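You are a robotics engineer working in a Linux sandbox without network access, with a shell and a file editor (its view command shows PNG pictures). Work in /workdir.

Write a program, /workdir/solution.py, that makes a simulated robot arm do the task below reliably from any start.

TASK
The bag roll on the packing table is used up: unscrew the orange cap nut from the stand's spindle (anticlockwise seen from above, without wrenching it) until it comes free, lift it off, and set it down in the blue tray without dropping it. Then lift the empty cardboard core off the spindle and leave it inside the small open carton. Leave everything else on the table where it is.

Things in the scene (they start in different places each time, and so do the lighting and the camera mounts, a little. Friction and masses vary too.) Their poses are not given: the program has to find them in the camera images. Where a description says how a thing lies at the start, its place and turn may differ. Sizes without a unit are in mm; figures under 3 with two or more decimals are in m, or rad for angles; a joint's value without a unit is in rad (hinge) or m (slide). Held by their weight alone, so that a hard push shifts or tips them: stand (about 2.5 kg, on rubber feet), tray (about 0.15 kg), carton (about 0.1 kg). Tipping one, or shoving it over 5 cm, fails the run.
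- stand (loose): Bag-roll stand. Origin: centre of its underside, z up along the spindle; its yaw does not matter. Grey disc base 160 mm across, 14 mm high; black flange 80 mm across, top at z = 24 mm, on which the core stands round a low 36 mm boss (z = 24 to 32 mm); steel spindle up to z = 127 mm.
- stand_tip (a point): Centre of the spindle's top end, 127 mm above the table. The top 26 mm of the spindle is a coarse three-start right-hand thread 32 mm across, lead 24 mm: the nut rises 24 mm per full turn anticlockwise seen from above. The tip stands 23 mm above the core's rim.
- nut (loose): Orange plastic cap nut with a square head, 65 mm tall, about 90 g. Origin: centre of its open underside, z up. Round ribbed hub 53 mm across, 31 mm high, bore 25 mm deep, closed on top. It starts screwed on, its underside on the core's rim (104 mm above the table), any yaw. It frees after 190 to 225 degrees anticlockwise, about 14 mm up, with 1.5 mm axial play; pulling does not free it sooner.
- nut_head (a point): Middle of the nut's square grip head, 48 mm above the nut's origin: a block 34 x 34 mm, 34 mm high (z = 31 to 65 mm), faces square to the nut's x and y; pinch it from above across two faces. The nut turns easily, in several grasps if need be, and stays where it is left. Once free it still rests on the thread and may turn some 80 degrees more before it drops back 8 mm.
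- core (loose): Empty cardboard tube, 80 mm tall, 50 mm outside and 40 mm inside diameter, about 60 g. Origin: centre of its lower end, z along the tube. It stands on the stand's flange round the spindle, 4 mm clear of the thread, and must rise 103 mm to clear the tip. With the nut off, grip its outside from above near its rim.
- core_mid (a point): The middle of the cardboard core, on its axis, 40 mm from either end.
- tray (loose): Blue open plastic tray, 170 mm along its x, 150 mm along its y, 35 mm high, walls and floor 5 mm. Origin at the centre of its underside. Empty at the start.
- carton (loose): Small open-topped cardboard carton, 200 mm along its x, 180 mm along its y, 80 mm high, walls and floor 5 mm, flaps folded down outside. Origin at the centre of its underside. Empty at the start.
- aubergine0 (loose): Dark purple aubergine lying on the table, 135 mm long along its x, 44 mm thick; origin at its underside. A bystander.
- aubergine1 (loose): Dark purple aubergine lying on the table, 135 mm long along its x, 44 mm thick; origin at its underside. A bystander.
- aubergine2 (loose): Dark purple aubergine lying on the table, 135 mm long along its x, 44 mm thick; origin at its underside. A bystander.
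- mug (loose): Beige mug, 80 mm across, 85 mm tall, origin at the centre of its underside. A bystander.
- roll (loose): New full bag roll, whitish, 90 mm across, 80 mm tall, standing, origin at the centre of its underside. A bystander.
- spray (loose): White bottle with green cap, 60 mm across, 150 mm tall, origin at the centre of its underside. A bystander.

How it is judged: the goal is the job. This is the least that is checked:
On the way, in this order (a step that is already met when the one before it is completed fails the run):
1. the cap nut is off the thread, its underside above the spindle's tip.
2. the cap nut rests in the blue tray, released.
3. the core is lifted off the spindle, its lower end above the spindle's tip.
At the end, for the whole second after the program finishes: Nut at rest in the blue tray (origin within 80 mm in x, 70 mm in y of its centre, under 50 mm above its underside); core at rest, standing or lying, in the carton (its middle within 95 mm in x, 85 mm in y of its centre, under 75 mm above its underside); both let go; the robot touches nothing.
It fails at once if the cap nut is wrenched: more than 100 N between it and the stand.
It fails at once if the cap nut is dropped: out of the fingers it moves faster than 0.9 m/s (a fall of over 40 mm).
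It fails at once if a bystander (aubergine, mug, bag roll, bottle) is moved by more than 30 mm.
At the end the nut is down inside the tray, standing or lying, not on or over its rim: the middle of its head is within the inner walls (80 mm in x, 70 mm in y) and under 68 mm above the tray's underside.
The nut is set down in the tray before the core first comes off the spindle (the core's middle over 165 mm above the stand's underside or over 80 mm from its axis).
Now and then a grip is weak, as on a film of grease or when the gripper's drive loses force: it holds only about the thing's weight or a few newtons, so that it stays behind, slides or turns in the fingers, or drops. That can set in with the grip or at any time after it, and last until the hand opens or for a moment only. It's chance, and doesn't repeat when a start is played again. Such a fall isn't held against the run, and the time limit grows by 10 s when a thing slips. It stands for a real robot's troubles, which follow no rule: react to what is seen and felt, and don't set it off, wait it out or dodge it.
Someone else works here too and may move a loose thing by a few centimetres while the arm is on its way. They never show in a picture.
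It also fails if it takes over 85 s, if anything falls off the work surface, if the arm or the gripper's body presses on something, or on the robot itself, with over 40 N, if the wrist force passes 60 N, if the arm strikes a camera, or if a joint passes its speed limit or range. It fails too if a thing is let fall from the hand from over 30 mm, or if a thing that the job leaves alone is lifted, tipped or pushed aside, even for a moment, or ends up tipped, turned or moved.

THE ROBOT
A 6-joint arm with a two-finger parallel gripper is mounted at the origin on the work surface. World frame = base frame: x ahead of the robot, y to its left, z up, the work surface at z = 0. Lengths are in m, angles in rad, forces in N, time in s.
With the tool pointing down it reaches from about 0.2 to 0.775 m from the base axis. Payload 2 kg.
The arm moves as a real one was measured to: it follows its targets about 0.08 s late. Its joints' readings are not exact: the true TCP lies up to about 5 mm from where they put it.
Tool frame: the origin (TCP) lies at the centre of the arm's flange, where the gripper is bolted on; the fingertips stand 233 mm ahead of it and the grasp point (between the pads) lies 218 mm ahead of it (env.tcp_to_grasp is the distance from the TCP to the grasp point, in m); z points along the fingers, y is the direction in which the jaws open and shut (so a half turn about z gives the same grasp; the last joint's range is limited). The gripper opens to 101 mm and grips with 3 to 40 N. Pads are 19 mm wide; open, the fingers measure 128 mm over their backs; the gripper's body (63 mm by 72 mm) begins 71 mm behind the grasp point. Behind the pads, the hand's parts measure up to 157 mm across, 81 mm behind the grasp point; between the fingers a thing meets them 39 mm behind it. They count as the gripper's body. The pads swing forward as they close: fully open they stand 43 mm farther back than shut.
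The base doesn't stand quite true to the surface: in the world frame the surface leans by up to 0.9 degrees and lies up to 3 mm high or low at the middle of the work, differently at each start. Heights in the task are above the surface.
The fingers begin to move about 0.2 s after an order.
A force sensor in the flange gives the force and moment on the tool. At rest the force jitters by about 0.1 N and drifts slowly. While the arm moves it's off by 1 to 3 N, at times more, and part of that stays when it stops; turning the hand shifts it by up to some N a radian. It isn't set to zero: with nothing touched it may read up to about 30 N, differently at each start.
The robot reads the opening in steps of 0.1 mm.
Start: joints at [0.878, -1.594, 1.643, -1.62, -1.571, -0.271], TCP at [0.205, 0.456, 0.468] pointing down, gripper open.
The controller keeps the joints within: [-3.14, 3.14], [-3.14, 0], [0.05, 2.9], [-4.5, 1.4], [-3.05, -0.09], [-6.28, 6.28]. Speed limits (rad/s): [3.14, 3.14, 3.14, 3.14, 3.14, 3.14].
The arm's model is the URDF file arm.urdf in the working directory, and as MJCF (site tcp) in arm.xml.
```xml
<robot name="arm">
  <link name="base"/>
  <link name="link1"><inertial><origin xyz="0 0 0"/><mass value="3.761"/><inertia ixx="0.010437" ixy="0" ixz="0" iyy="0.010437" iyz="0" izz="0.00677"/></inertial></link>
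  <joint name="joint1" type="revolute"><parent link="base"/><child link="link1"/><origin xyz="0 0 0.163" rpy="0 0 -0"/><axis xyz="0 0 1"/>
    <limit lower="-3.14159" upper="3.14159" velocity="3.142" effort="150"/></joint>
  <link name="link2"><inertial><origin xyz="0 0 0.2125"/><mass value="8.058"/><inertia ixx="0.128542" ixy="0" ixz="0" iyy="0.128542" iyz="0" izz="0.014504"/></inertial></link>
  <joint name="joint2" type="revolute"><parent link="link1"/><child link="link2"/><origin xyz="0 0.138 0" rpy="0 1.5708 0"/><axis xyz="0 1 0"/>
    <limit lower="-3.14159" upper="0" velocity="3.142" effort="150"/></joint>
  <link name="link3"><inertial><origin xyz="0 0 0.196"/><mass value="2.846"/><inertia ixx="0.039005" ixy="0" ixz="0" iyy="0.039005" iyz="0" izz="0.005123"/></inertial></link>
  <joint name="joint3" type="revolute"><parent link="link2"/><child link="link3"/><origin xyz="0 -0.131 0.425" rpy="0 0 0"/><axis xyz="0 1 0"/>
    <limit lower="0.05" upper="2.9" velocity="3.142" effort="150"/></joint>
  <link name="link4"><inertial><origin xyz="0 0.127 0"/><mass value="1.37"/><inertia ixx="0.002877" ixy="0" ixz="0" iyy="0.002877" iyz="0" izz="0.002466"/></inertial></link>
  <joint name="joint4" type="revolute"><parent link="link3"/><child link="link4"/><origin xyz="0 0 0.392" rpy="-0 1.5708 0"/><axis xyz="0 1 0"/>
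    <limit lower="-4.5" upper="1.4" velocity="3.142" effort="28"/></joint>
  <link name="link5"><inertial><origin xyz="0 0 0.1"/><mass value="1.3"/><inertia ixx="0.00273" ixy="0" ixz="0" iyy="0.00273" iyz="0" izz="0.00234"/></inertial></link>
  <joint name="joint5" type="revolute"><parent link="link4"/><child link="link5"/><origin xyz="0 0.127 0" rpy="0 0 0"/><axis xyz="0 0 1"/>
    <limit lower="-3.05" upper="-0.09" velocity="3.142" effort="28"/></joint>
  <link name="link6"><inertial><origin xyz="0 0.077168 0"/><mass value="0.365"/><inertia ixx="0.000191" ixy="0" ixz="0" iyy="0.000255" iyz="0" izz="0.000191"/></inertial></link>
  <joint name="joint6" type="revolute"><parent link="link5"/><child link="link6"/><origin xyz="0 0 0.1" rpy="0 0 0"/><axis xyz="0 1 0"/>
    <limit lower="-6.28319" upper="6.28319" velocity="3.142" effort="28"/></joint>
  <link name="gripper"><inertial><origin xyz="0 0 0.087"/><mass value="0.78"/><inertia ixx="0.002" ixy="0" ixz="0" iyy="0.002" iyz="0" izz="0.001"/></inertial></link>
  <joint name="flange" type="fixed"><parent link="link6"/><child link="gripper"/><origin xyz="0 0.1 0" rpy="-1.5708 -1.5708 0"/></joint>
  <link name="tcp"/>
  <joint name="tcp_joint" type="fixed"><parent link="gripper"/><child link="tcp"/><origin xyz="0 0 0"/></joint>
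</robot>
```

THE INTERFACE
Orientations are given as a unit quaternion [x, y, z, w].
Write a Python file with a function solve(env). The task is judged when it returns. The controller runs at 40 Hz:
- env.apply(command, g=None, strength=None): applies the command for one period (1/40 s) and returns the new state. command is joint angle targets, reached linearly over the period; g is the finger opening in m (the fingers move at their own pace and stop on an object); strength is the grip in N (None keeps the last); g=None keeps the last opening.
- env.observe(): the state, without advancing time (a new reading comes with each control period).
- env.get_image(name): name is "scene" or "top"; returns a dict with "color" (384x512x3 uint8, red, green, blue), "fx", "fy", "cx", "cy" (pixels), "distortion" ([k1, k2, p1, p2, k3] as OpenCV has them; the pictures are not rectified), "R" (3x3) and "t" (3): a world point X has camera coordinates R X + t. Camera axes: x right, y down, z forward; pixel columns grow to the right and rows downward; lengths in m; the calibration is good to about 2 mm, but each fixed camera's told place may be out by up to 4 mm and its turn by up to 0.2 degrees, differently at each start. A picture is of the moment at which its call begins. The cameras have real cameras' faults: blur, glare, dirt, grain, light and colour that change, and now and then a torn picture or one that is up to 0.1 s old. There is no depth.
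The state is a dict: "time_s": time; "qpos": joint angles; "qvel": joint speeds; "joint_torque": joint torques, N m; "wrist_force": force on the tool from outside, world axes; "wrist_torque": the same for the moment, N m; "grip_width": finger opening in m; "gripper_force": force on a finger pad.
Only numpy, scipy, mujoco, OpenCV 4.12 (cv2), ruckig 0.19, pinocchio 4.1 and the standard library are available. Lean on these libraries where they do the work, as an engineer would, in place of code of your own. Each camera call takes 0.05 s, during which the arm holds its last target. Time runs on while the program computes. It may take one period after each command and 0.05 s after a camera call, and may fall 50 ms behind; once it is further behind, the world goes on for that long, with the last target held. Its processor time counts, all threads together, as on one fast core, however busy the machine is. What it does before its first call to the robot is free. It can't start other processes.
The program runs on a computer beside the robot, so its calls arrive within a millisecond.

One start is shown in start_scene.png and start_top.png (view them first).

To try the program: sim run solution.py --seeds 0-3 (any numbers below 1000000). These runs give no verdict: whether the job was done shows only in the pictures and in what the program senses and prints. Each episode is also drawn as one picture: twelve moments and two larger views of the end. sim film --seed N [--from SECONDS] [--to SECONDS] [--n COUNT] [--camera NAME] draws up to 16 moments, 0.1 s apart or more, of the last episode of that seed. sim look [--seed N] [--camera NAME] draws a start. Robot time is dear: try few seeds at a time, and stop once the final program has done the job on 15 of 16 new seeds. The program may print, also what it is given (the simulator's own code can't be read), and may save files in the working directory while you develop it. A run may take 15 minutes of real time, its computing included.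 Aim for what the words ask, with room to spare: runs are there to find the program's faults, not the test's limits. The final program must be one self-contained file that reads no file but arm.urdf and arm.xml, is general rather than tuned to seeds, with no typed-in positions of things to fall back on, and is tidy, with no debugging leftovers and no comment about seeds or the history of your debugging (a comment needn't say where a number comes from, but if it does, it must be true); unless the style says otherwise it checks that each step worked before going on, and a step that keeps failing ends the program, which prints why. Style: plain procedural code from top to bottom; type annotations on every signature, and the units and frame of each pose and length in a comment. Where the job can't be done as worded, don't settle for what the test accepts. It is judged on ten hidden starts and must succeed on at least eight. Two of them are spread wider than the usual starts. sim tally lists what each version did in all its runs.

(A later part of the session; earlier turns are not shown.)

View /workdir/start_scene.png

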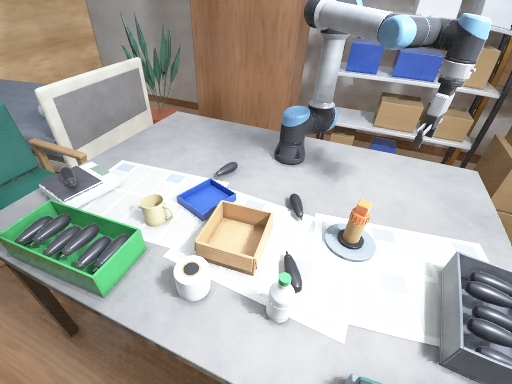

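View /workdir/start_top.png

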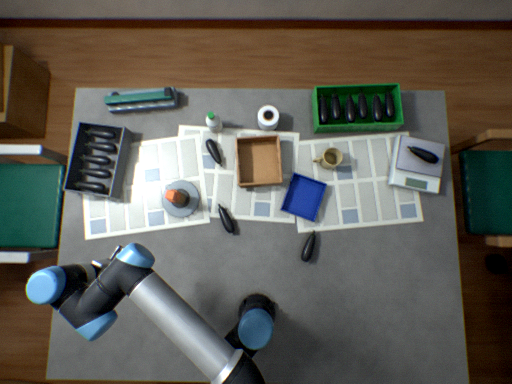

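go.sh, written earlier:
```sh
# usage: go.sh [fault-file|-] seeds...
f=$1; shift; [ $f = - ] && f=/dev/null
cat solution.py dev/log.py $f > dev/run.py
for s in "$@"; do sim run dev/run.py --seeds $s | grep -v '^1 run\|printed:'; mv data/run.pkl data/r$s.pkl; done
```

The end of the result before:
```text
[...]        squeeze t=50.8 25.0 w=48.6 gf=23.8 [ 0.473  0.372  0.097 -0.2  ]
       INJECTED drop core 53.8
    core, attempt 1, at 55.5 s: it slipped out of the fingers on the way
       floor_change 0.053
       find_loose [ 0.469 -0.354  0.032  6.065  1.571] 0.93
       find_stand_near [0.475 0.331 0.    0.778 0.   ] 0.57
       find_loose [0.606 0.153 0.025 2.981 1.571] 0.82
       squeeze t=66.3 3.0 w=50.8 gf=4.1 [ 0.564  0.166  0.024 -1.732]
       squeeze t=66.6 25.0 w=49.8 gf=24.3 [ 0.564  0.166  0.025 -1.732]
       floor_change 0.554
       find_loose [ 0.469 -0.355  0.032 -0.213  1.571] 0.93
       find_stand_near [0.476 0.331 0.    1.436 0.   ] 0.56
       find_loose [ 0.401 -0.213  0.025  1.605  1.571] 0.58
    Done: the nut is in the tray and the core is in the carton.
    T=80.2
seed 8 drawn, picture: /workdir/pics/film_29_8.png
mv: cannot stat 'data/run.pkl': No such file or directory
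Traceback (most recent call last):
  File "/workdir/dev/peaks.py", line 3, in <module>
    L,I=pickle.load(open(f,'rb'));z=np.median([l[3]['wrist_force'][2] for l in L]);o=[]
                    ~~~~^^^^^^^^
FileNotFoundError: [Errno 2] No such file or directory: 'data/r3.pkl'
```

```bash
cd /workdir; python - <<'E'
import pickle,numpy as np
np.set_printoptions(precision=3,suppress=True)
for f,a,b,k in ((8,8.2,10,4),(8,11.3,17,4),(14,37.3,38.4,1)):
  L,I=pickle.load(open(f'data/r{f}.pkl','rb'))
  for l in L[::k]:
    s=l[3]
    if a<s['time_s']<b: print(round(s['time_s'],2),l[1],l[2],round(s['gripper_force'],1),round(s['grip_width']*1e3,1),s['wrist_force'].round(1),s['wrist_torque'],round(s['qpos'][5],3),l[4][:20])
  print()
E
python dev/looks.py data/r8.pkl;python dev/plot.py data/r14.pkl 33 40
```

View /workdir/pics/a.png

```text
8.29 0.0 3.0 0.0 72.0 [-1.9  5.9  4.5] [ 0.061  0.045 -0.038] 0.692 squeeze<w<unscrew_nu
8.39 0.0 3.0 0.0 72.0 [-1.8  5.9  4.6] [ 0.057  0.047 -0.036] 0.692 squeeze<w<unscrew_nu
8.49 0.0 3.0 0.0 70.1 [-1.6  6.3  4.1] [ 0.064  0.033 -0.044] 0.692 squeeze<w<unscrew_nu
8.59 0.0 3.0 0.0 57.6 [-1.8  6.2  3.7] [ 0.067  0.038 -0.042] 0.692 squeeze<w<unscrew_nu
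8.69 0.0 3.0 0.0 44.9 [-1.8  6.   4.2] [ 0.069  0.049 -0.048] 0.692 squeeze<w<unscrew_nu
8.79 0.0 3.0 2.5 40.1 [-0.6 11.3  6.6] [ 1.658 -0.338 -0.102] 0.692 squeeze<w<unscrew_nu
8.89 0.0 3.0 2.2 39.6 [-0.8 11.   7.5] [ 1.499 -0.195 -0.084] 0.693 squeeze<w<unscrew_nu
8.99 0.0 3.0 2.2 38.6 [-0.5 10.8  7.8] [ 1.488 -0.254 -0.09 ] 0.693 squeeze<w<unscrew_nu
9.09 0.0 3.0 2.2 37.8 [-0.2 10.5  8. ] [ 1.462 -0.353 -0.097] 0.694 squeeze<w<unscrew_nu
9.19 0.0 3.0 2.3 37.0 [-0.3  9.8  6.9] [ 1.162 -0.282 -0.103] 0.694 squeeze<w<unscrew_nu
9.29 0.0 3.0 2.2 37.0 [-0.8  8.2  7.3] [ 0.651 -0.161 -0.082] 0.695 squeeze<w<unscrew_nu
9.39 0.0 3.0 2.2 37.0 [-1.3  7.4  7.5] [ 0.417 -0.063 -0.082] 0.695 squeeze<w<unscrew_nu
9.49 0.0 3.0 2.2 37.0 [-1.7  7.7  7.5] [ 0.314 -0.017 -0.073] 0.695 squeeze<w<unscrew_nu
9.59 0.072 None 2.3 37.0 [-1.5  7.4  6.8] [ 0.289  0.001 -0.07 ] 0.695 set_fingers<unscrew_
9.69 0.072 None 2.3 37.0 [-1.6  7.5  7. ] [ 0.287 -0.003 -0.073] 0.695 set_fingers<unscrew_
9.79 0.072 None 0.0 45.1 [-1.7  6.4  4.3] [ 0.053  0.06  -0.051] 0.695 set_fingers<unscrew_
9.89 0.072 None 0.0 57.8 [-1.8  6.6  4.4] [ 0.048  0.064 -0.045] 0.695 set_fingers<unscrew_
9.99 0.072 None 0.0 70.5 [-1.8  6.4  4.5] [ 0.051  0.055 -0.045] 0.695 set_fingers<unscrew_

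11.39 0.0 3.0 0.0 72.0 [5.  9.  3.6] [ 0.043 -0.047  0.063] 2.266 squeeze<w<grip<unscr
11.49 0.0 3.0 0.0 72.0 [5.3 9.  3.8] [ 0.04  -0.053  0.075] 2.266 squeeze<w<grip<unscr
11.59 0.0 3.0 0.0 64.0 [4.8 9.1 3.3] [ 0.046 -0.054  0.069] 2.266 squeeze<w<grip<unscr
11.69 0.0 3.0 0.0 51.2 [4.8 9.1 3.4] [ 0.048 -0.067  0.068] 2.266 squeeze<w<grip<unscr
11.79 0.0 3.0 2.2 42.3 [0.6 9.5 7.3] [0.311 1.411 0.029] 2.266 squeeze<w<grip<unscr
11.89 0.0 3.0 2.2 41.6 [0.7 9.6 7.6] [0.3   1.429 0.033] 2.267 squeeze<w<grip<unscr
11.99 0.0 3.0 2.1 40.7 [0.7 9.8 7. ] [0.394 1.334 0.026] 2.267 squeeze<w<grip<unscr
12.09 0.0 3.0 2.2 39.7 [ 0.7 10.   7.3] [0.433 1.379 0.02 ] 2.268 squeeze<w<grip<unscr
12.19 0.0 3.0 2.2 38.9 [0.7 9.8 7.2] [0.456 1.31  0.022] 2.268 squeeze<w<grip<unscr
12.29 0.0 3.0 2.2 38.0 [ 1.1 10.   7.7] [0.465 1.345 0.03 ] 2.268 squeeze<w<grip<unscr
12.39 0.0 3.0 2.2 37.1 [ 1.4 10.1  7.5] [0.472 1.287 0.018] 2.269 squeeze<w<grip<unscr
12.49 0.0 3.0 2.5 36.8 [3.1 9.8 6.2] [0.388 0.706 0.014] 2.269 squeeze<w<grip<unscr
12.59 0.0 3.0 2.5 36.8 [4.3 9.2 5.6] [0.229 0.359 0.042] 2.27 squeeze<w<grip<unscr
12.69 0.0 3.0 2.5 36.8 [4.4 9.  5.7] [0.116 0.225 0.049] 2.27 squeeze<w<grip<unscr
12.79 0.0 25.0 20.8 35.7 [3.6 8.5 8.1] [-0.006  0.494  0.047] 2.27 squeeze<w<grip<unscr
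12.89 0.0 25.0 20.8 35.7 [4.2 8.9 6.7] [0.041 0.212 0.051] 2.27 squeeze<w<grip<unscr
12.99 0.0 25.0 20.9 35.7 [4.8 9.  6. ] [0.054 0.06  0.042] 2.27 squeeze<w<grip<unscr
13.09 None None 20.9 35.7 [4.9 9.  6. ] [0.06  0.011 0.048] 2.27 unscrew_nut<attempt_
13.19 None None 20.9 35.7 [5.1 9.  5.7] [ 0.04  -0.021  0.043] 2.267 unscrew_nut<attempt_
13.29 None None 21.2 35.5 [5.2 9.8 5.1] [ 0.004 -0.205  0.046] 2.229 unscrew_nut<attempt_
13.39 None None 21.4 35.5 [3.3 9.5 2.9] [ 0.054 -0.044  0.052] 2.133 unscrew_nut<attempt_
13.49 None None 21.4 35.5 [3.8 8.4 2.8] [ 0.064 -0.032  0.038] 2.008 unscrew_nut<attempt_
13.59 None None 21.4 35.5 [3.7 9.5 3.7] [ 0.06  -0.039  0.035] 1.879 unscrew_nut<attempt_
13.69 None None 21.4 35.5 [2.8 9.9 2.6] [ 0.094 -0.104  0.015] 1.75 unscrew_nut<attempt_
13.79 None None 21.5 35.5 [1.6 9.8 3.4] [ 0.078 -0.114  0.01 ] 1.621 unscrew_nut<attempt_
13.89 None None 21.5 35.5 [2.3 9.7 3.3] [ 0.229 -0.37  -0.023] 1.492 unscrew_nut<attempt_
13.99 None None 21.5 35.5 [1.6 9.7 2.7] [ 0.195 -0.212 -0.03 ] 1.363 unscrew_nut<attempt_
14.09 None None 21.5 35.5 [0.3 9.9 2.3] [ 0.224 -0.344 -0.035] 1.234 unscrew_nut<attempt_
14.19 None None 21.6 35.5 [0.6 8.9 3.3] [ 0.341 -0.345 -0.046] 1.105 unscrew_nut<attempt_
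14.29 None None 21.5 35.5 [-0.   8.3  2.9] [ 0.177 -0.172 -0.046] 0.976 unscrew_nut<attempt_
14.39 None None 21.6 35.5 [0.2 7.8 2.9] [ 0.379 -0.326 -0.061] 0.847 unscrew_nut<attempt_
14.49 None None 21.5 35.5 [-0.9  7.3  3. ] [ 0.369 -0.177 -0.057] 0.718 unscrew_nut<attempt_
14.59 None None 21.5 35.5 [-0.6  7.2  3.4] [ 0.247 -0.228 -0.065] 0.589 unscrew_nut<attempt_
14.69 None None 21.6 35.5 [-1.3  5.8  3. ] [ 0.421 -0.176 -0.064] 0.46 unscrew_nut<attempt_
14.79 None None 21.5 35.5 [-2.   6.5  2.6] [ 0.275 -0.024 -0.061] 0.331 unscrew_nut<attempt_
14.89 None None 21.5 35.5 [-2.3  4.6  1.8] [ 0.381 -0.177 -0.073] 0.202 unscrew_nut<attempt_
14.99 None None 21.5 35.5 [-2.6  5.2  3.7] [ 0.405 -0.022 -0.065] 0.073 unscrew_nut<attempt_
15.09 None None 21.5 35.5 [-1.2  4.1  3. ] [ 0.233 -0.    -0.052] -0.056 unscrew_nut<attempt_
15.19 None None 21.5 35.5 [-1.9  3.8  1.9] [ 0.415  0.001 -0.055] -0.185 unscrew_nut<attempt_
15.29 None None 21.5 35.5 [-1.3  3.2  2.7] [ 0.312  0.101 -0.047] -0.314 unscrew_nut<attempt_
15.39 None None 21.5 35.5 [-1.4  2.5  2.2] [ 0.303  0.016 -0.042] -0.442 unscrew_nut<attempt_
15.49 None None 21.5 35.5 [-0.4  2.2  3.5] [ 0.385  0.148 -0.036] -0.571 unscrew_nut<attempt_
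15.59 None None 21.5 35.5 [-1.2  1.6  2.6] [ 0.214  0.177 -0.023] -0.7 unscrew_nut<attempt_
15.69 None None 21.5 35.5 [1.  0.8 3.1] [ 0.319  0.142 -0.014] -0.829 unscrew_nut<attempt_
15.79 None None 21.5 35.5 [ 0.5 -0.   2.8] [0.266 0.277 0.   ] -0.958 unscrew_nut<attempt_
15.89 None None 21.5 35.5 [ 1.8 -0.5  3. ] [0.111 0.204 0.018] -1.087 unscrew_nut<attempt_
15.99 None None 21.5 35.5 [ 1.8 -0.1  1.9] [0.247 0.275 0.03 ] -1.216 unscrew_nut<attempt_
16.09 None None 21.5 35.5 [ 1.3 -0.1  2.3] [0.121 0.284 0.038] -1.345 unscrew_nut<attempt_
16.19 None None 21.5 35.5 [3.8 0.4 2.1] [0.183 0.219 0.054] -1.474 unscrew_nut<attempt_
16.29 None None 21.5 35.5 [2.7 0.4 2.6] [0.141 0.342 0.055] -1.602 unscrew_nut<attempt_
16.39 None None 21.5 35.5 [4.  0.2 2.6] [0.013 0.249 0.082] -1.731 unscrew_nut<attempt_
16.49 None None 21.5 35.5 [4.3 1.5 2.6] [0.051 0.338 0.091] -1.86 unscrew_nut<attempt_
16.59 None None 21.5 35.5 [4.8 0.1 3.6] [-0.025  0.35   0.101] -1.983 unscrew_nut<attempt_
16.69 None None 21.5 35.5 [5.4 0.9 3.3] [-0.085  0.214  0.118] -2.063 unscrew_nut<attempt_
16.79 None None 21.5 35.5 [5.4 0.9 3.2] [-0.065  0.126  0.098] -2.087 lift<unscrew_nut<att
16.89 None None 21.5 35.5 [5.9 1.  2.6] [-0.113  0.045  0.11 ] -2.089 lift<unscrew_nut<att
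16.99 None None 21.5 35.5 [6.2 0.7 2.7] [-0.068  0.034  0.109] -2.09 lift<unscrew_nut<att

37.33 None None 23.2 33.5 [ 3.2  2.1 -1.6] [-0.015  0.013  0.01 ] -2.291 lower<set_down<attem
37.35 None None 23.2 33.5 [ 3.5  2.3 -1.6] [-0.015  0.014  0.002] -2.291 lower<set_down<attem
37.38 None None 23.2 33.5 [ 3.8  1.8 -1.7] [-0.009  0.025  0.014] -2.291 lower<set_down<attem
37.4 None None 23.2 33.5 [ 3.8  2.4 -1.6] [-0.017  0.024  0.005] -2.291 lower<set_down<attem
37.42 None None 23.2 33.5 [ 3.5  2.4 -1.8] [-0.012  0.014  0.003] -2.291 lower<set_down<attem
37.45 None None 23.2 33.5 [ 4.   2.5 -1.5] [-0.009  0.025  0.009] -2.291 lower<set_down<attem
37.48 None None 23.2 33.5 [ 3.5  2.2 -1.4] [-0.013  0.016  0.005] -2.291 lower<set_down<attem
37.5 None None 23.2 33.5 [ 3.3  2.2 -1.6] [-0.012  0.019 -0.   ] -2.291 lower<set_down<attem
37.52 None None 23.2 33.5 [ 2.8  2.2 -1.3] [-0.012  0.028  0.008] -2.291 lower<set_down<attem
37.55 None None 23.2 33.5 [ 3.1  2.  -1.4] [-0.02   0.023  0.009] -2.291 lower<set_down<attem
37.58 None None 23.2 33.5 [ 3.3  1.8 -1.8] [-0.011  0.015  0.007] -2.291 lower<set_down<attem
37.6 None None 23.2 33.5 [ 3.3  2.2 -2. ] [-0.015  0.01   0.002] -2.291 lower<set_down<attem
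37.62 None None 23.2 33.5 [ 3.   2.  -1.6] [-0.007  0.018 -0.002] -2.291 lower<set_down<attem
37.65 None None 23.2 33.5 [ 2.8  2.1 -1.9] [-0.015  0.018 -0.003] -2.291 lower<set_down<attem
37.67 None None 23.2 33.5 [ 3.6  2.7 -1.5] [-0.014  0.026  0.01 ] -2.291 lower<set_down<attem
37.7 None None 23.2 33.5 [ 3.5  2.7 -1.2] [-0.022  0.019 -0.003] -2.291 lower<set_down<attem
37.73 None None 23.2 33.5 [ 3.2  2.6 -1.6] [-0.017  0.017  0.002] -2.291 lower<set_down<attem
37.75 None None 23.2 33.5 [ 3.6  2.1 -1.2] [-0.021  0.021 -0.001] -2.291 lower<set_down<attem
37.77 None None 23.2 33.5 [ 3.4  2.4 -1.8] [-0.019  0.011  0.008] -2.291 lower<set_down<attem
37.8 None None 24.5 33.5 [-0.2  1.8 10.6] [-0.02   1.234  0.018] -2.291 lower<set_down<attem
37.83 None None 25.5 33.5 [-5.2  4.  20.2] [0.622 2.853 0.016] -2.291 lower<set_down<attem
37.85 None None 26.0 33.5 [-7.4  4.6 25. ] [0.819 3.605 0.002] -2.291 hold<lower<set_down<
37.88 None None 26.1 33.5 [-8.   4.8 25.6] [0.878 3.857 0.004] -2.291 hold<lower<set_down<
37.9 None None 26.1 33.5 [-8.   4.8 25.3] [ 0.855  3.875 -0.006] -2.291 hold<lower<set_down<
37.92 None None 26.0 33.5 [-8.   4.6 25. ] [ 0.843  3.861 -0.007] -2.291 hold<lower<set_down<
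37.95 None None 26.0 33.5 [-7.6  4.8 24.9] [0.827 3.825 0.004] -2.291 hold<lower<set_down<
37.98 None None 26.0 33.5 [-7.7  4.6 24.1] [ 0.834  3.804 -0.007] -2.291 hold<lower<set_down<
38.0 None None 26.0 33.5 [-7.8  4.8 24. ] [ 0.815  3.791 -0.001] -2.291 move<lower<set_down<
38.02 None None 25.9 33.5 [-7.4  4.5 23.9] [ 0.806  3.746 -0.001] -2.291 move<lower<set_down<
38.05 None None 25.8 33.5 [-6.9  4.3 22.2] [ 0.741  3.53  -0.001] -2.291 move<lower<set_down<
38.08 None None 25.3 33.5 [-4.9  4.2 17.8] [0.595 2.983 0.009] -2.291 move<lower<set_down<
38.1 None None 24.7 33.5 [-3.1  3.5 11.9] [ 0.386  2.209 -0.002] -2.291 move<lower<set_down<
38.12 None None 24.1 33.5 [-0.2  2.7  6. ] [0.198 1.387 0.024] -2.291 move<lower<set_down<
38.15 None None 23.7 33.5 [1.5 2.5 2.5] [0.071 0.842 0.011] -2.291 move<lower<set_down<
38.17 0.053456000000000004 None 23.5 33.5 [1.9 2.5 1.5] [0.036 0.609 0.02 ] -2.291 set_fingers<set_down
38.2 0.053456000000000004 None 23.5 33.5 [2.  2.3 1.1] [0.021 0.549 0.014] -2.291 set_fingers<set_down
38.23 0.053456000000000004 None 23.5 33.5 [2.1 2.1 1.3] [0.026 0.531 0.007] -2.291 set_fingers<set_down
38.25 0.053456000000000004 None 23.5 33.5 [2.4 2.5 1.6] [0.027 0.519 0.026] -2.291 set_fingers<set_down
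38.27 0.053456000000000004 None 23.6 33.5 [2.1 2.3 1.6] [0.025 0.485 0.008] -2.291 set_fingers<set_down
38.3 0.053456000000000004 None 23.6 33.5 [2.3 2.3 1.5] [0.021 0.493 0.026] -2.291 set_fingers<set_down
38.33 0.053456000000000004 None 23.6 33.5 [2.5 2.2 1.8] [0.025 0.494 0.015] -2.291 set_fingers<set_down
38.35 0.053456000000000004 None 23.6 33.5 [2.1 2.2 1.9] [0.026 0.508 0.024] -2.291 set_fingers<set_down
38.38 0.053456000000000004 None 0.0 35.5 [ 3.6  2.2 -1.4] [-0.016  0.03   0.008] -2.291 set_fingers<set_down
```

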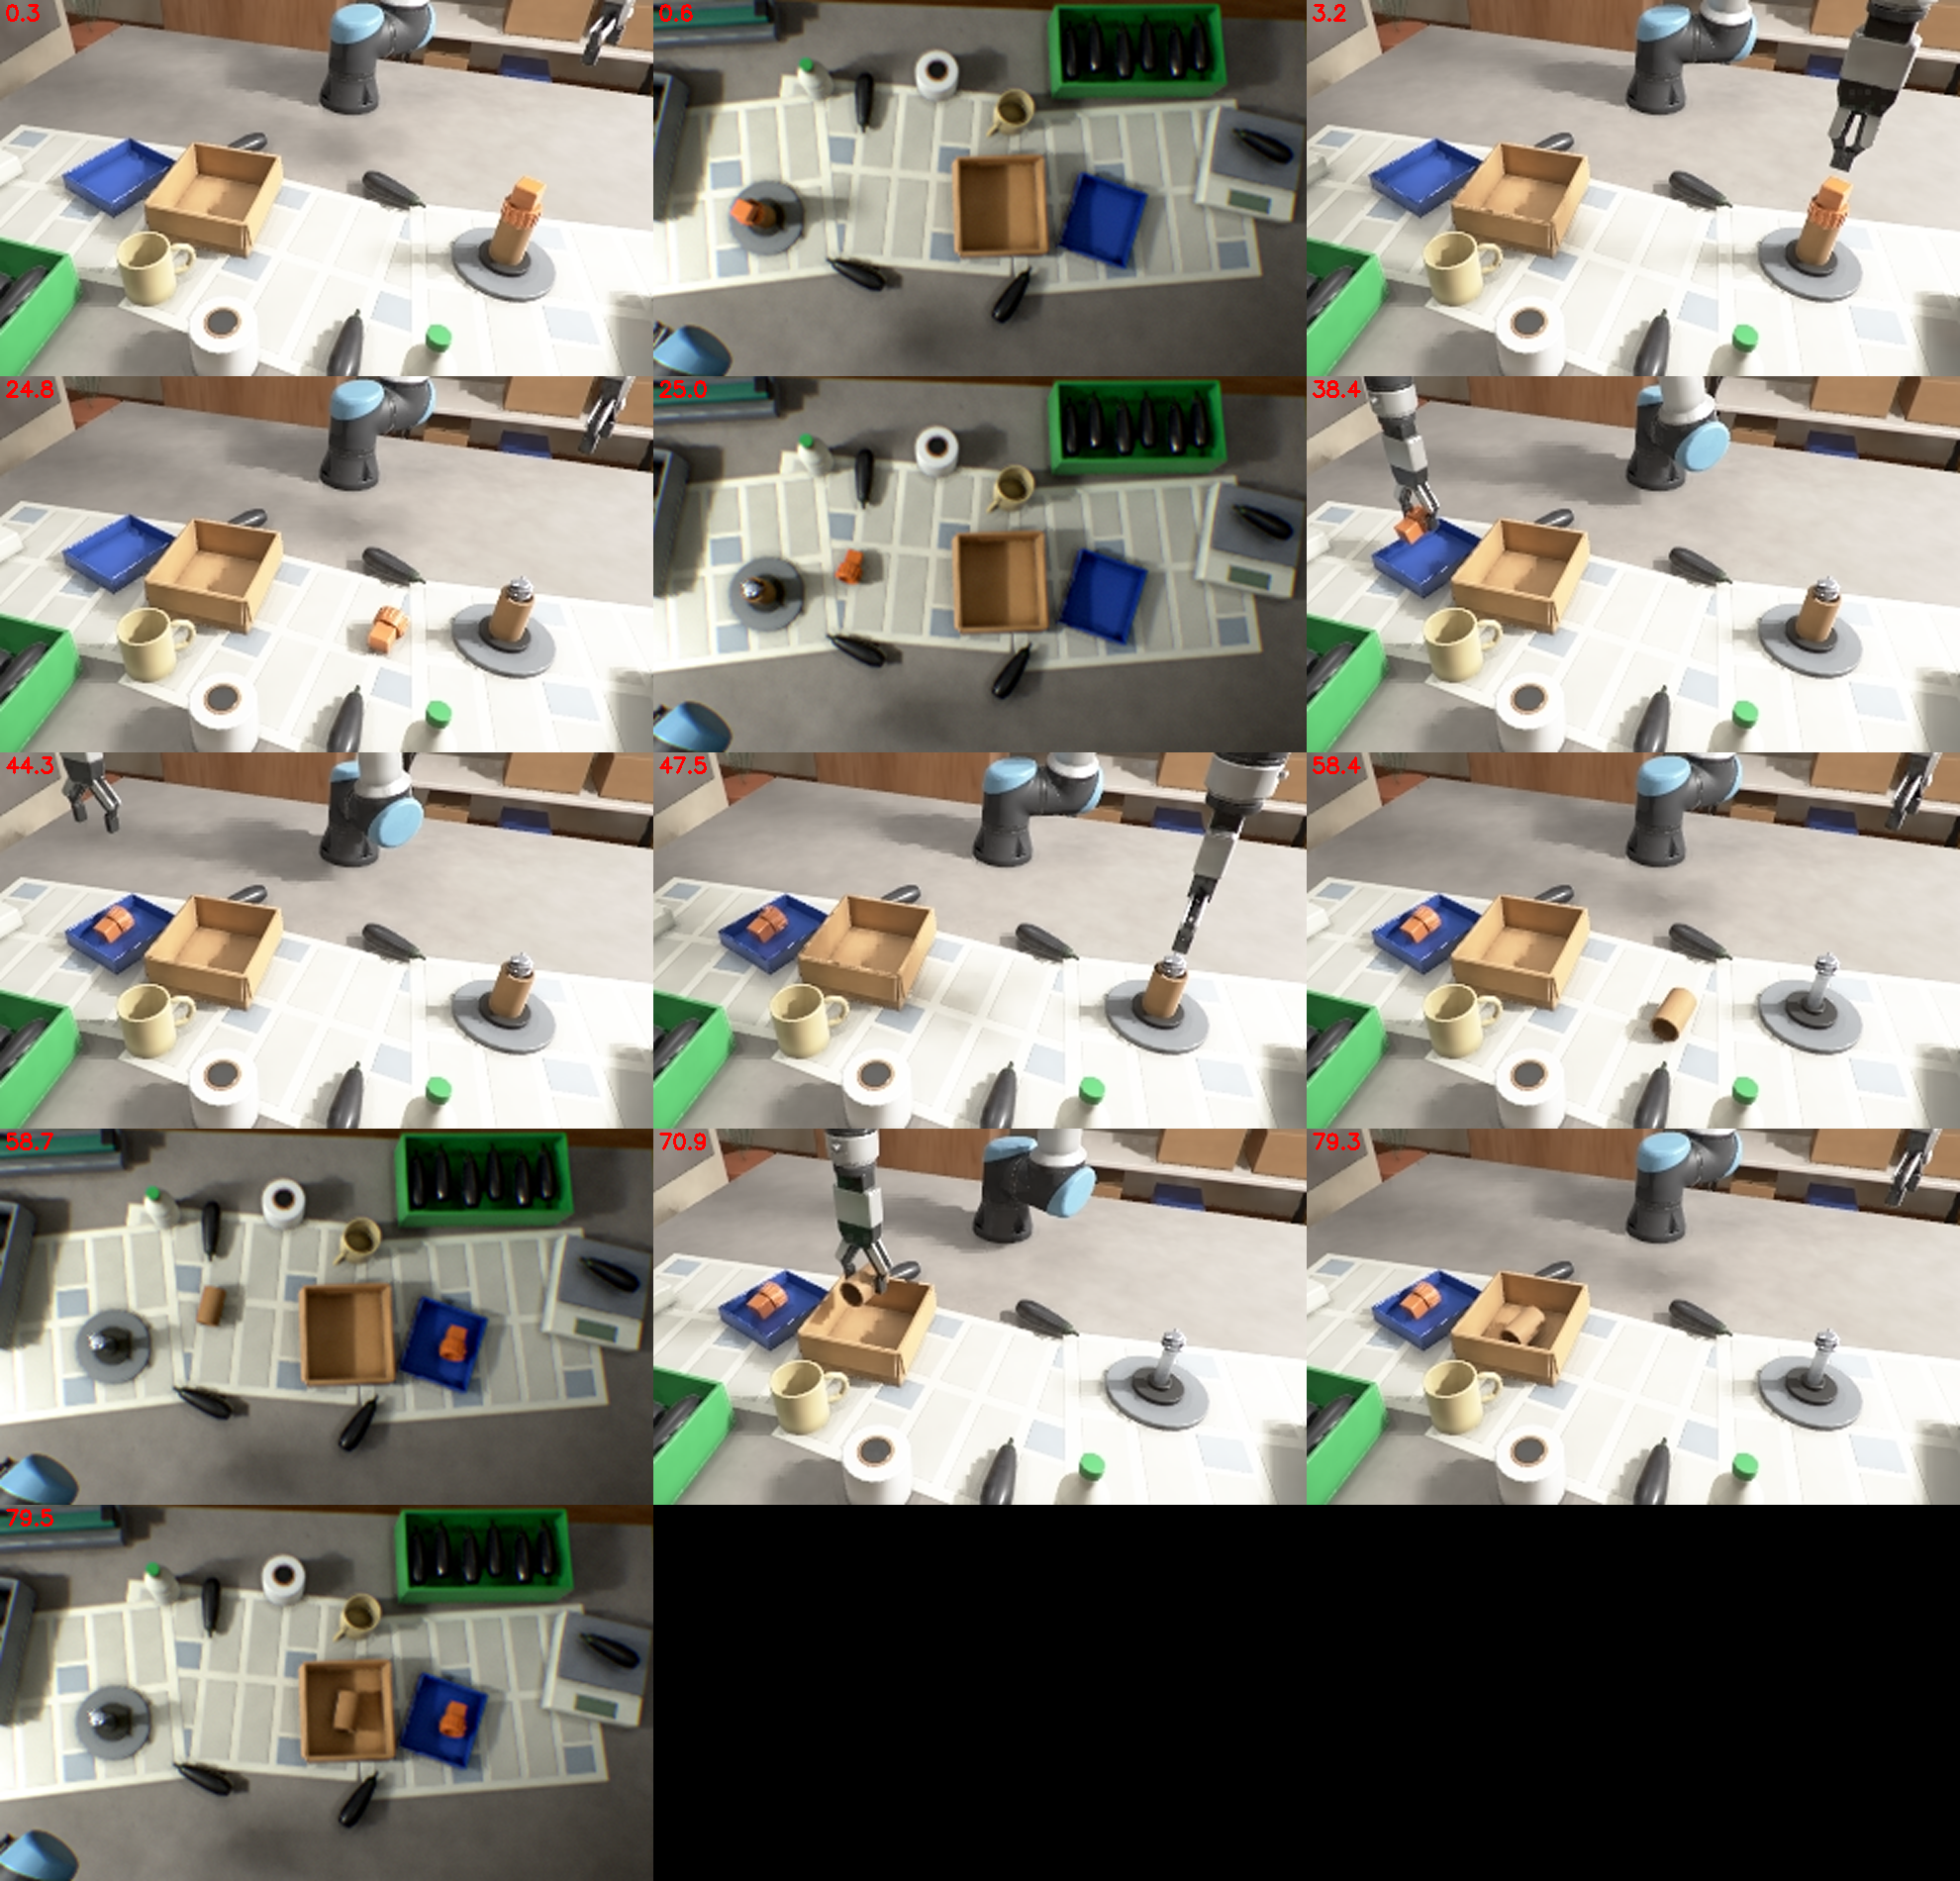

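```bash
cd /workdir; PYTHONPATH=dev python - <<'E'
from ed import rep
rep('''    # Pinch across both pairs of faces in turn, which puts the hand on the spindle's axis.
''','')
rep('''    zero_wrist(robot)
    require(squeeze(robot, LIGHT_GRIP, 1.45 * HEAD_WIDTH) > HEAD_WIDTH - 0.004, "the fingers missed the nut's head")
    set_fingers(robot, NUT_OPENING)
    move(robot, robot["target"] - [0, 0, 0, np.pi / 2], 0.1)
    grip(robot, HEAD_WIDTH - 0.004, HEAD_WIDTH + 0.004)
''','''    grip_head_squarely(robot)
''')
rep('''def unscrew_nut(''','''def head_skew(opening: float) -> float:
    """Angle (rad, of unknown sign) between the pads and the head's faces, from the opening (m) in a firm grip."""
    skews = np.linspace(0, np.pi / 4, 46)
    on_pad_edges = HEAD_WIDTH / np.cos(skews) + PAD_WIDTH * np.tan(skews)
    on_corners = HEAD_WIDTH * (np.cos(skews) + np.sin(skews))
    corner_on_pad = HEAD_WIDTH * (np.cos(skews) - np.sin(skews)) < PAD_WIDTH
    return float(np.interp(opening, np.where(corner_on_pad, on_corners, on_pad_edges), skews))


def grip_head_squarely(robot: Robot) -> None:
    """Grip the nut's head flat on two faces, with the hand on the spindle's axis.

    Each pinch centres the hand along the jaws, so the second is made a quarter turn from the first.
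    A skew is taken out by trying one way and, if that was wrong, the other.
    """
    way = 1.0
    for pinch in range(5):
        grip(robot, *HEAD_GRIP)
        skew = head_skew(robot["held"])
        if pinch > 0 and skew < np.radians(3 + pinch):
            return
        set_fingers(robot, NUT_OPENING)
        quarter = np.pi / 2 if pinch == 0 else 0.0
        move(robot, robot["target"] + [0, 0, 0, way * skew - quarter], 0.1)
        if skew < np.pi / 8:  # a larger turn the wrong way ends nearer to the next pair of faces
            way = -way
    raise RuntimeError("the pads do not come flat on the nut's head")


def unscrew_nut(''')
rep('''    require(is_firm(robot), "the grip is weak")
    hang''','''    if not is_firm(robot):
        set_fingers(robot, NUT_OPENING)
        grip(robot, *HEAD_GRIP)
    hang''')
rep('''HEAD_DEPTH = ''','''PAD_WIDTH = 0.019  # m
HEAD_GRIP = (0.030, 0.051)  # m, least and greatest opening on the nut's head, however it is turned
EMPTY_GRIP = 0.017  # m, an opening below which the fingers hold nothing
HEAD_DEPTH = ''')
rep('''robot["state"]["grip_width"] > HEAD_WIDTH / 2, "it''','''robot["state"]["grip_width"] > EMPTY_GRIP, "it''')
rep("grip(robot, min(width - 0.008, HEAD_WIDTH - 0.004), width + 0.008)","grip(robot, HEAD_GRIP[0], width + 0.015)")
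rep('''            step(robot, pose)
            if felt''','''            step(robot, pose)
            require(not robot["held"] or robot["state"]["grip_width"] > EMPTY_GRIP, "it slipped out on the way down")
            if felt''')
rep("            if count > 1:\n",'''            if count > 1 and robot["state"]["grip_width"] > EMPTY_GRIP:\n''')
rep('''            attempt(robot, things)
''','''            robot["held"] = None
            attempt(robot, things)
''')
rep('raise RuntimeError(f"the arm cannot','raise ValueError(f"the arm cannot')
rep('''{reason}")
''','''{reason}")
        except ValueError as reason:  # trying again would mean letting go, wherever the hand is
            print(f"Stopping: {reason}.")
            return False
''')
rep('''things["stand"][:2]) < 0.008''','''things["stand"][:2]) < 0.009''')
rep('''    misfit = np.zeros(len(yaws))
    for view''','''    misfit, votes = np.zeros(len(yaws)), 0j
    for view''')
rep('''            misfit[i] += np.log(1.001 - match)
    return float(yaws[misfit.argmin()])''','''            misfit[i] = np.log(1.001 - match)
        votes += np.sqrt(np.ptp(misfit)) * np.exp(4j * yaws[misfit.argmin()])
    return float(np.angle(votes) / 4)''')
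rep("level, 0.03, 0.40)","level, 0.05, 0.40)")
rep("FAINT = 0.012","FAINT = 0.016")
E
sed -i 's/from p1/from solution/' dev/ty.py; python dev/ty.py
cat > dev/tc.py <<'E'
import sys; sys.path[:0]=['dev','.']
import solution as S, numpy as np
from looks import groups
np.set_printoptions(precision=3,suppress=True)
for n in ('find_stand_near','find_loose'):
    def mk(f,n):
        def w(*a): r=f(*a); print('  ',n[5:],r[0][:2],'%.2f'%r[1],end=''); return r
        return w
    setattr(S,n,mk(getattr(S,n),n))
for s in sys.argv[1:]:
    G=groups(f'data/r{s}.pkl');th={'core_lifted':True}
    for a,b in zip(G,G[1:]):
        if b[1]!='top': continue
        V=[S.make_view(g[2],np.array([[0,0,0,.05]])) for g in (a,b)]
        for k,v in S.BOXES.items(): th[k]=S.find_box(V,*v)[0]
        if 'stand' not in th: th['stand']=S.find_stand(S.without(V,S.placed(S.CARTON,th['carton'])))[0]; th['empty_carton']=S.carton_floor(V,th['carton']); continue
        print(s,round(a[0]['time_s']),end='')
        try: print(' ->',S.find_core(V,th)[0])
        except RuntimeError as e: print(e)
E
python dev/tc.py 1 5 8 9 11 12 14; bash dev/go.sh - 3 16 6
```

```text
0 [ 0.586 -0.265] 0.96 [-43.  45. -39.] 0.2
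1 [0.482 0.418] 0.96 [45. 45. 45.] 0.23
2 [0.572 0.094] 0.97 [-44.  42. -27.] 0.2
3 [0.637 0.2  ] 0.91 [ 36.  30. -39.] 0.22
4 [0.581 0.016] 0.96 [33. 30. 45.] 0.2
5 [0.415 0.232] 0.95 [5. 6. 3.] 0.21
6 [0.558 0.416] 0.89 [-36. -27.  39.] 0.24
7 [0.524 0.25 ] 0.91 [30. 27. 39.] 0.21
8 [0.477 0.366] 0.92 [-18. -15. -24.] 0.23
9 [ 0.449 -0.286] 0.96 [-23. -27. -15.] 0.18
10 [0.419 0.342] 0.95 [-5. -3. -9.] 0.21
11 [0.6   0.093] 0.96 [30. 30.  0.] 0.11
12 [ 0.557 -0.273] 0.96 [30. 30. 30.] 0.19
13 [0.499 0.396] 0.91 [-32. -33. -30.] 0.2
14 [ 0.561 -0.292] 0.97 [38. 36. 42.] 0.18
15 [ 0.613 -0.074] 0.96 [4. 6. 0.] 0.2
16 [0.453 0.078] 0.94 [34. 33. 45.] 0.19
17 [ 0.452 -0.175] 0.94 [-17. -18. -15.] 0.17
18 [ 0.485 -0.364] 0.97 [39. 36. 45.] 0.19
19 [ 0.549 -0.374] 0.97 [9. 9. 9.] 0.19
1 44   loose [ 0.433 -0.184] 0.93   stand_near [0.438 0.322] 0.19   loose [ 0.752 -0.149] 0.56 -> carton
5 45   loose [ 0.658 -0.046] 0.95   stand_near [0.414 0.241] 0.03   loose [ 0.81  -0.113] 0.30 -> carton
8 25   loose [ 0.411 -0.193] 0.75the nut is not to be seen in the tray
8 58   loose [ 0.469 -0.355] 0.92   stand_near [0.474 0.328] 0.55   loose [0.606 0.153] 0.80 -> loose
8 79   loose [ 0.469 -0.354] 0.92   stand_near [0.474 0.327] 0.54   loose [ 0.401 -0.214] 0.56 -> carton
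9 46   loose [0.534 0.216] 0.81   stand_near [ 0.443 -0.281] 0.06   loose [ 0.72  -0.179] 0.46 -> carton
11 16   loose [0.434 0.27 ] 0.05the nut is not to be seen in the tray
11 34   loose [0.359 0.427] 0.01the nut is not to be seen in the tray
11 80   loose [0.433 0.364] 0.83   stand_near [0.592 0.098] 0.00   loose [ 0.805 -0.12 ] 0.50 -> carton
12 47   loose [0.442 0.39 ] 0.94   stand_near [ 0.536 -0.255] 0.02   loose [ 0.708 -0.189] 0.56 -> carton
14 23   loose [0.31 0.04] 0.00the nut is not to be seen in the tray
14 53   loose [ 0.453 -0.025] 0.95   stand_near [ 0.566 -0.21 ] 0.67   loose [ 0.569 -0.175] 0.86 -> loose
14 74   loose [ 0.453 -0.025] 0.95   stand_near [ 0.542 -0.243] 0.01   loose [0.469 0.368] 0.50 -> carton
seed 3: ran (51.72 s, 1.02 s of it while the program computed)
  peaks (forces smoothed over 0.04 s; joint_speed as a share of its limit): {'wrist_N': 17.88, 'joint_speed': 0.79}; upsets: ['tray was moved 25 mm at 19.9 s']
       find_stand [ 0.637  0.2    0.    -0.516  0.   ] 0.91
       find_stand_near [ 0.642  0.201  0.    -0.236  0.   ] 0.94
       squeeze t=10.2 3.0 w=38.4 gf=2.4 [ 0.639  0.201  0.156 -2.512]
       squeeze t=10.6 25.0 w=37.1 gf=21.3 [ 0.639  0.201  0.156 -2.512]
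       squeeze t=13.9 3.0 w=35.2 gf=2.5 [ 0.636  0.204  0.157 -3.938]
       squeeze t=14.2 25.0 w=34.2 gf=22.0 [ 0.636  0.204  0.157 -3.938]
       find_loose [ 0.589 -0.073  0.032  3.588  1.571] 0.97
       find_stand_near [ 0.643  0.199  0.    -0.203  0.   ] 0.89
       squeeze t=34.1 3.0 w=50.8 gf=4.8 [0.637 0.205 0.097 0.024]
       squeeze t=34.4 25.0 w=49.7 gf=23.9 [0.637 0.204 0.097 0.024]
       floor_change 1.092
       find_loose [ 0.566 -0.086  0.005  0.361  0.   ] 0.96
       find_stand_near [0.627 0.183 0.    0.27  0.   ] 0.58
       find_loose [ 0.413 -0.471  0.025  1.33   1.571] 0.67
    Done: the nut is in the tray and the core is in the carton.
    T=50.3
seed 3 drawn, picture: /workdir/pics/film_30_3.png
seed 16: ran (47.16 s, 1.03 s of it while the program computed)
  peaks (forces smoothed over 0.04 s; joint_speed as a share of its limit): {'wrist_N': 24.1, 'joint_speed': 0.79}; upsets: ['tray was moved 20 mm at 18.6 s']
       find_stand [0.452 0.078 0.    0.575 0.   ] 0.94
       find_stand_near [0.456 0.082 0.    0.755 0.   ] 0.96
       squeeze t=9.9 3.0 w=38.9 gf=2.1 [ 0.455  0.08   0.158 -2.596]
       squeeze t=10.2 25.0 w=37.6 gf=19.8 [ 0.455  0.08   0.158 -2.596]
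       squeeze t=12.6 3.0 w=34.8 gf=3.7 [ 0.455  0.08   0.158 -4.001]
       squeeze t=12.9 25.0 w=33.9 gf=22.9 [ 0.455  0.08   0.158 -4.001]
       find_loose [ 0.475 -0.171  0.032  3.663  1.571] 0.97
       find_stand_near [0.462 0.082 0.    0.763 0.   ] 0.91
       squeeze t=32.2 3.0 w=50.3 gf=4.3 [0.456 0.08  0.099 0.206]
       squeeze t=32.5 25.0 w=49.3 gf=24.1 [0.456 0.08  0.099 0.206]
       floor_change 0.793
       find_loose [ 0.454 -0.186  0.005  0.368  0.   ] 0.95
       find_stand_near [0.439 0.061 0.    0.657 0.   ] 0.22
       find_loose [ 0.717 -0.135  0.     0.16   0.   ] 0.51
    Done: the nut is in the tray and the core is in the carton.
    T=45.8
seed 16 drawn, picture: /workdir/pics/film_31_16.png
seed 6: ran (46.98 s, 3.17 s of it while the program computed)
  peaks (forces smoothed over 0.04 s; joint_speed as a share of its limit): {'wrist_N': 1.15, 'joint_speed': 0.46}
       find_stand [ 0.557  0.416  0.    -0.872  0.   ] 0.89
       find_stand_near [ 0.563  0.415  0.    -0.527  0.   ] 0.87
       find_stand_near [0.488 0.44  0.    0.232 0.   ] 0.82
       find_stand_near [0.553 0.417 0.    0.219 0.   ] 0.84
    nut, attempt 1, at 10.0 s: the fingertips missed the nut
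       find_stand [0.558 0.415 0.    0.308 0.   ] 0.89
       find_stand_near [ 0.563  0.415  0.    -2.926  0.   ] 0.86
       find_stand_near [ 0.484  0.441  0.    -2.848  0.   ] 0.84
       find_stand_near [ 0.554  0.417  0.    -2.929  0.   ] 0.83
    nut, attempt 2, at 21.9 s: the fingertips missed the nut
       find_stand [ 0.558  0.416  0.    -1.198  0.   ] 0.89
       find_stand_near [ 0.563  0.415  0.    -1.345  0.   ] 0.86
       find_stand_near [ 0.485  0.441  0.    -0.946  0.   ] 0.83
       find_stand_near [ 0.554  0.417  0.    -0.487  0.   ] 0.84
    nut, attempt 3, at 33.7 s: the fingertips missed the nut
       find_stand [ 0.557  0.416  0.    -0.876  0.   ] 0.90
       find_stand_near [ 0.563  0.415  0.    -1.348  0.   ] 0.86
       find_stand_near [ 0.488  0.439  0.    -1.28   0.   ] 0.82
       find_stand_near [ 0.553  0.417  0.    -1.356  0.   ] 0.84
    nut, attempt 4, at 45.5 s: the fingertips missed the nut
    Stopping: the nut could not be put away in 4 attempts.
    T=45.5
seed 6 drawn, picture: /workdir/pics/film_32_6.png
```

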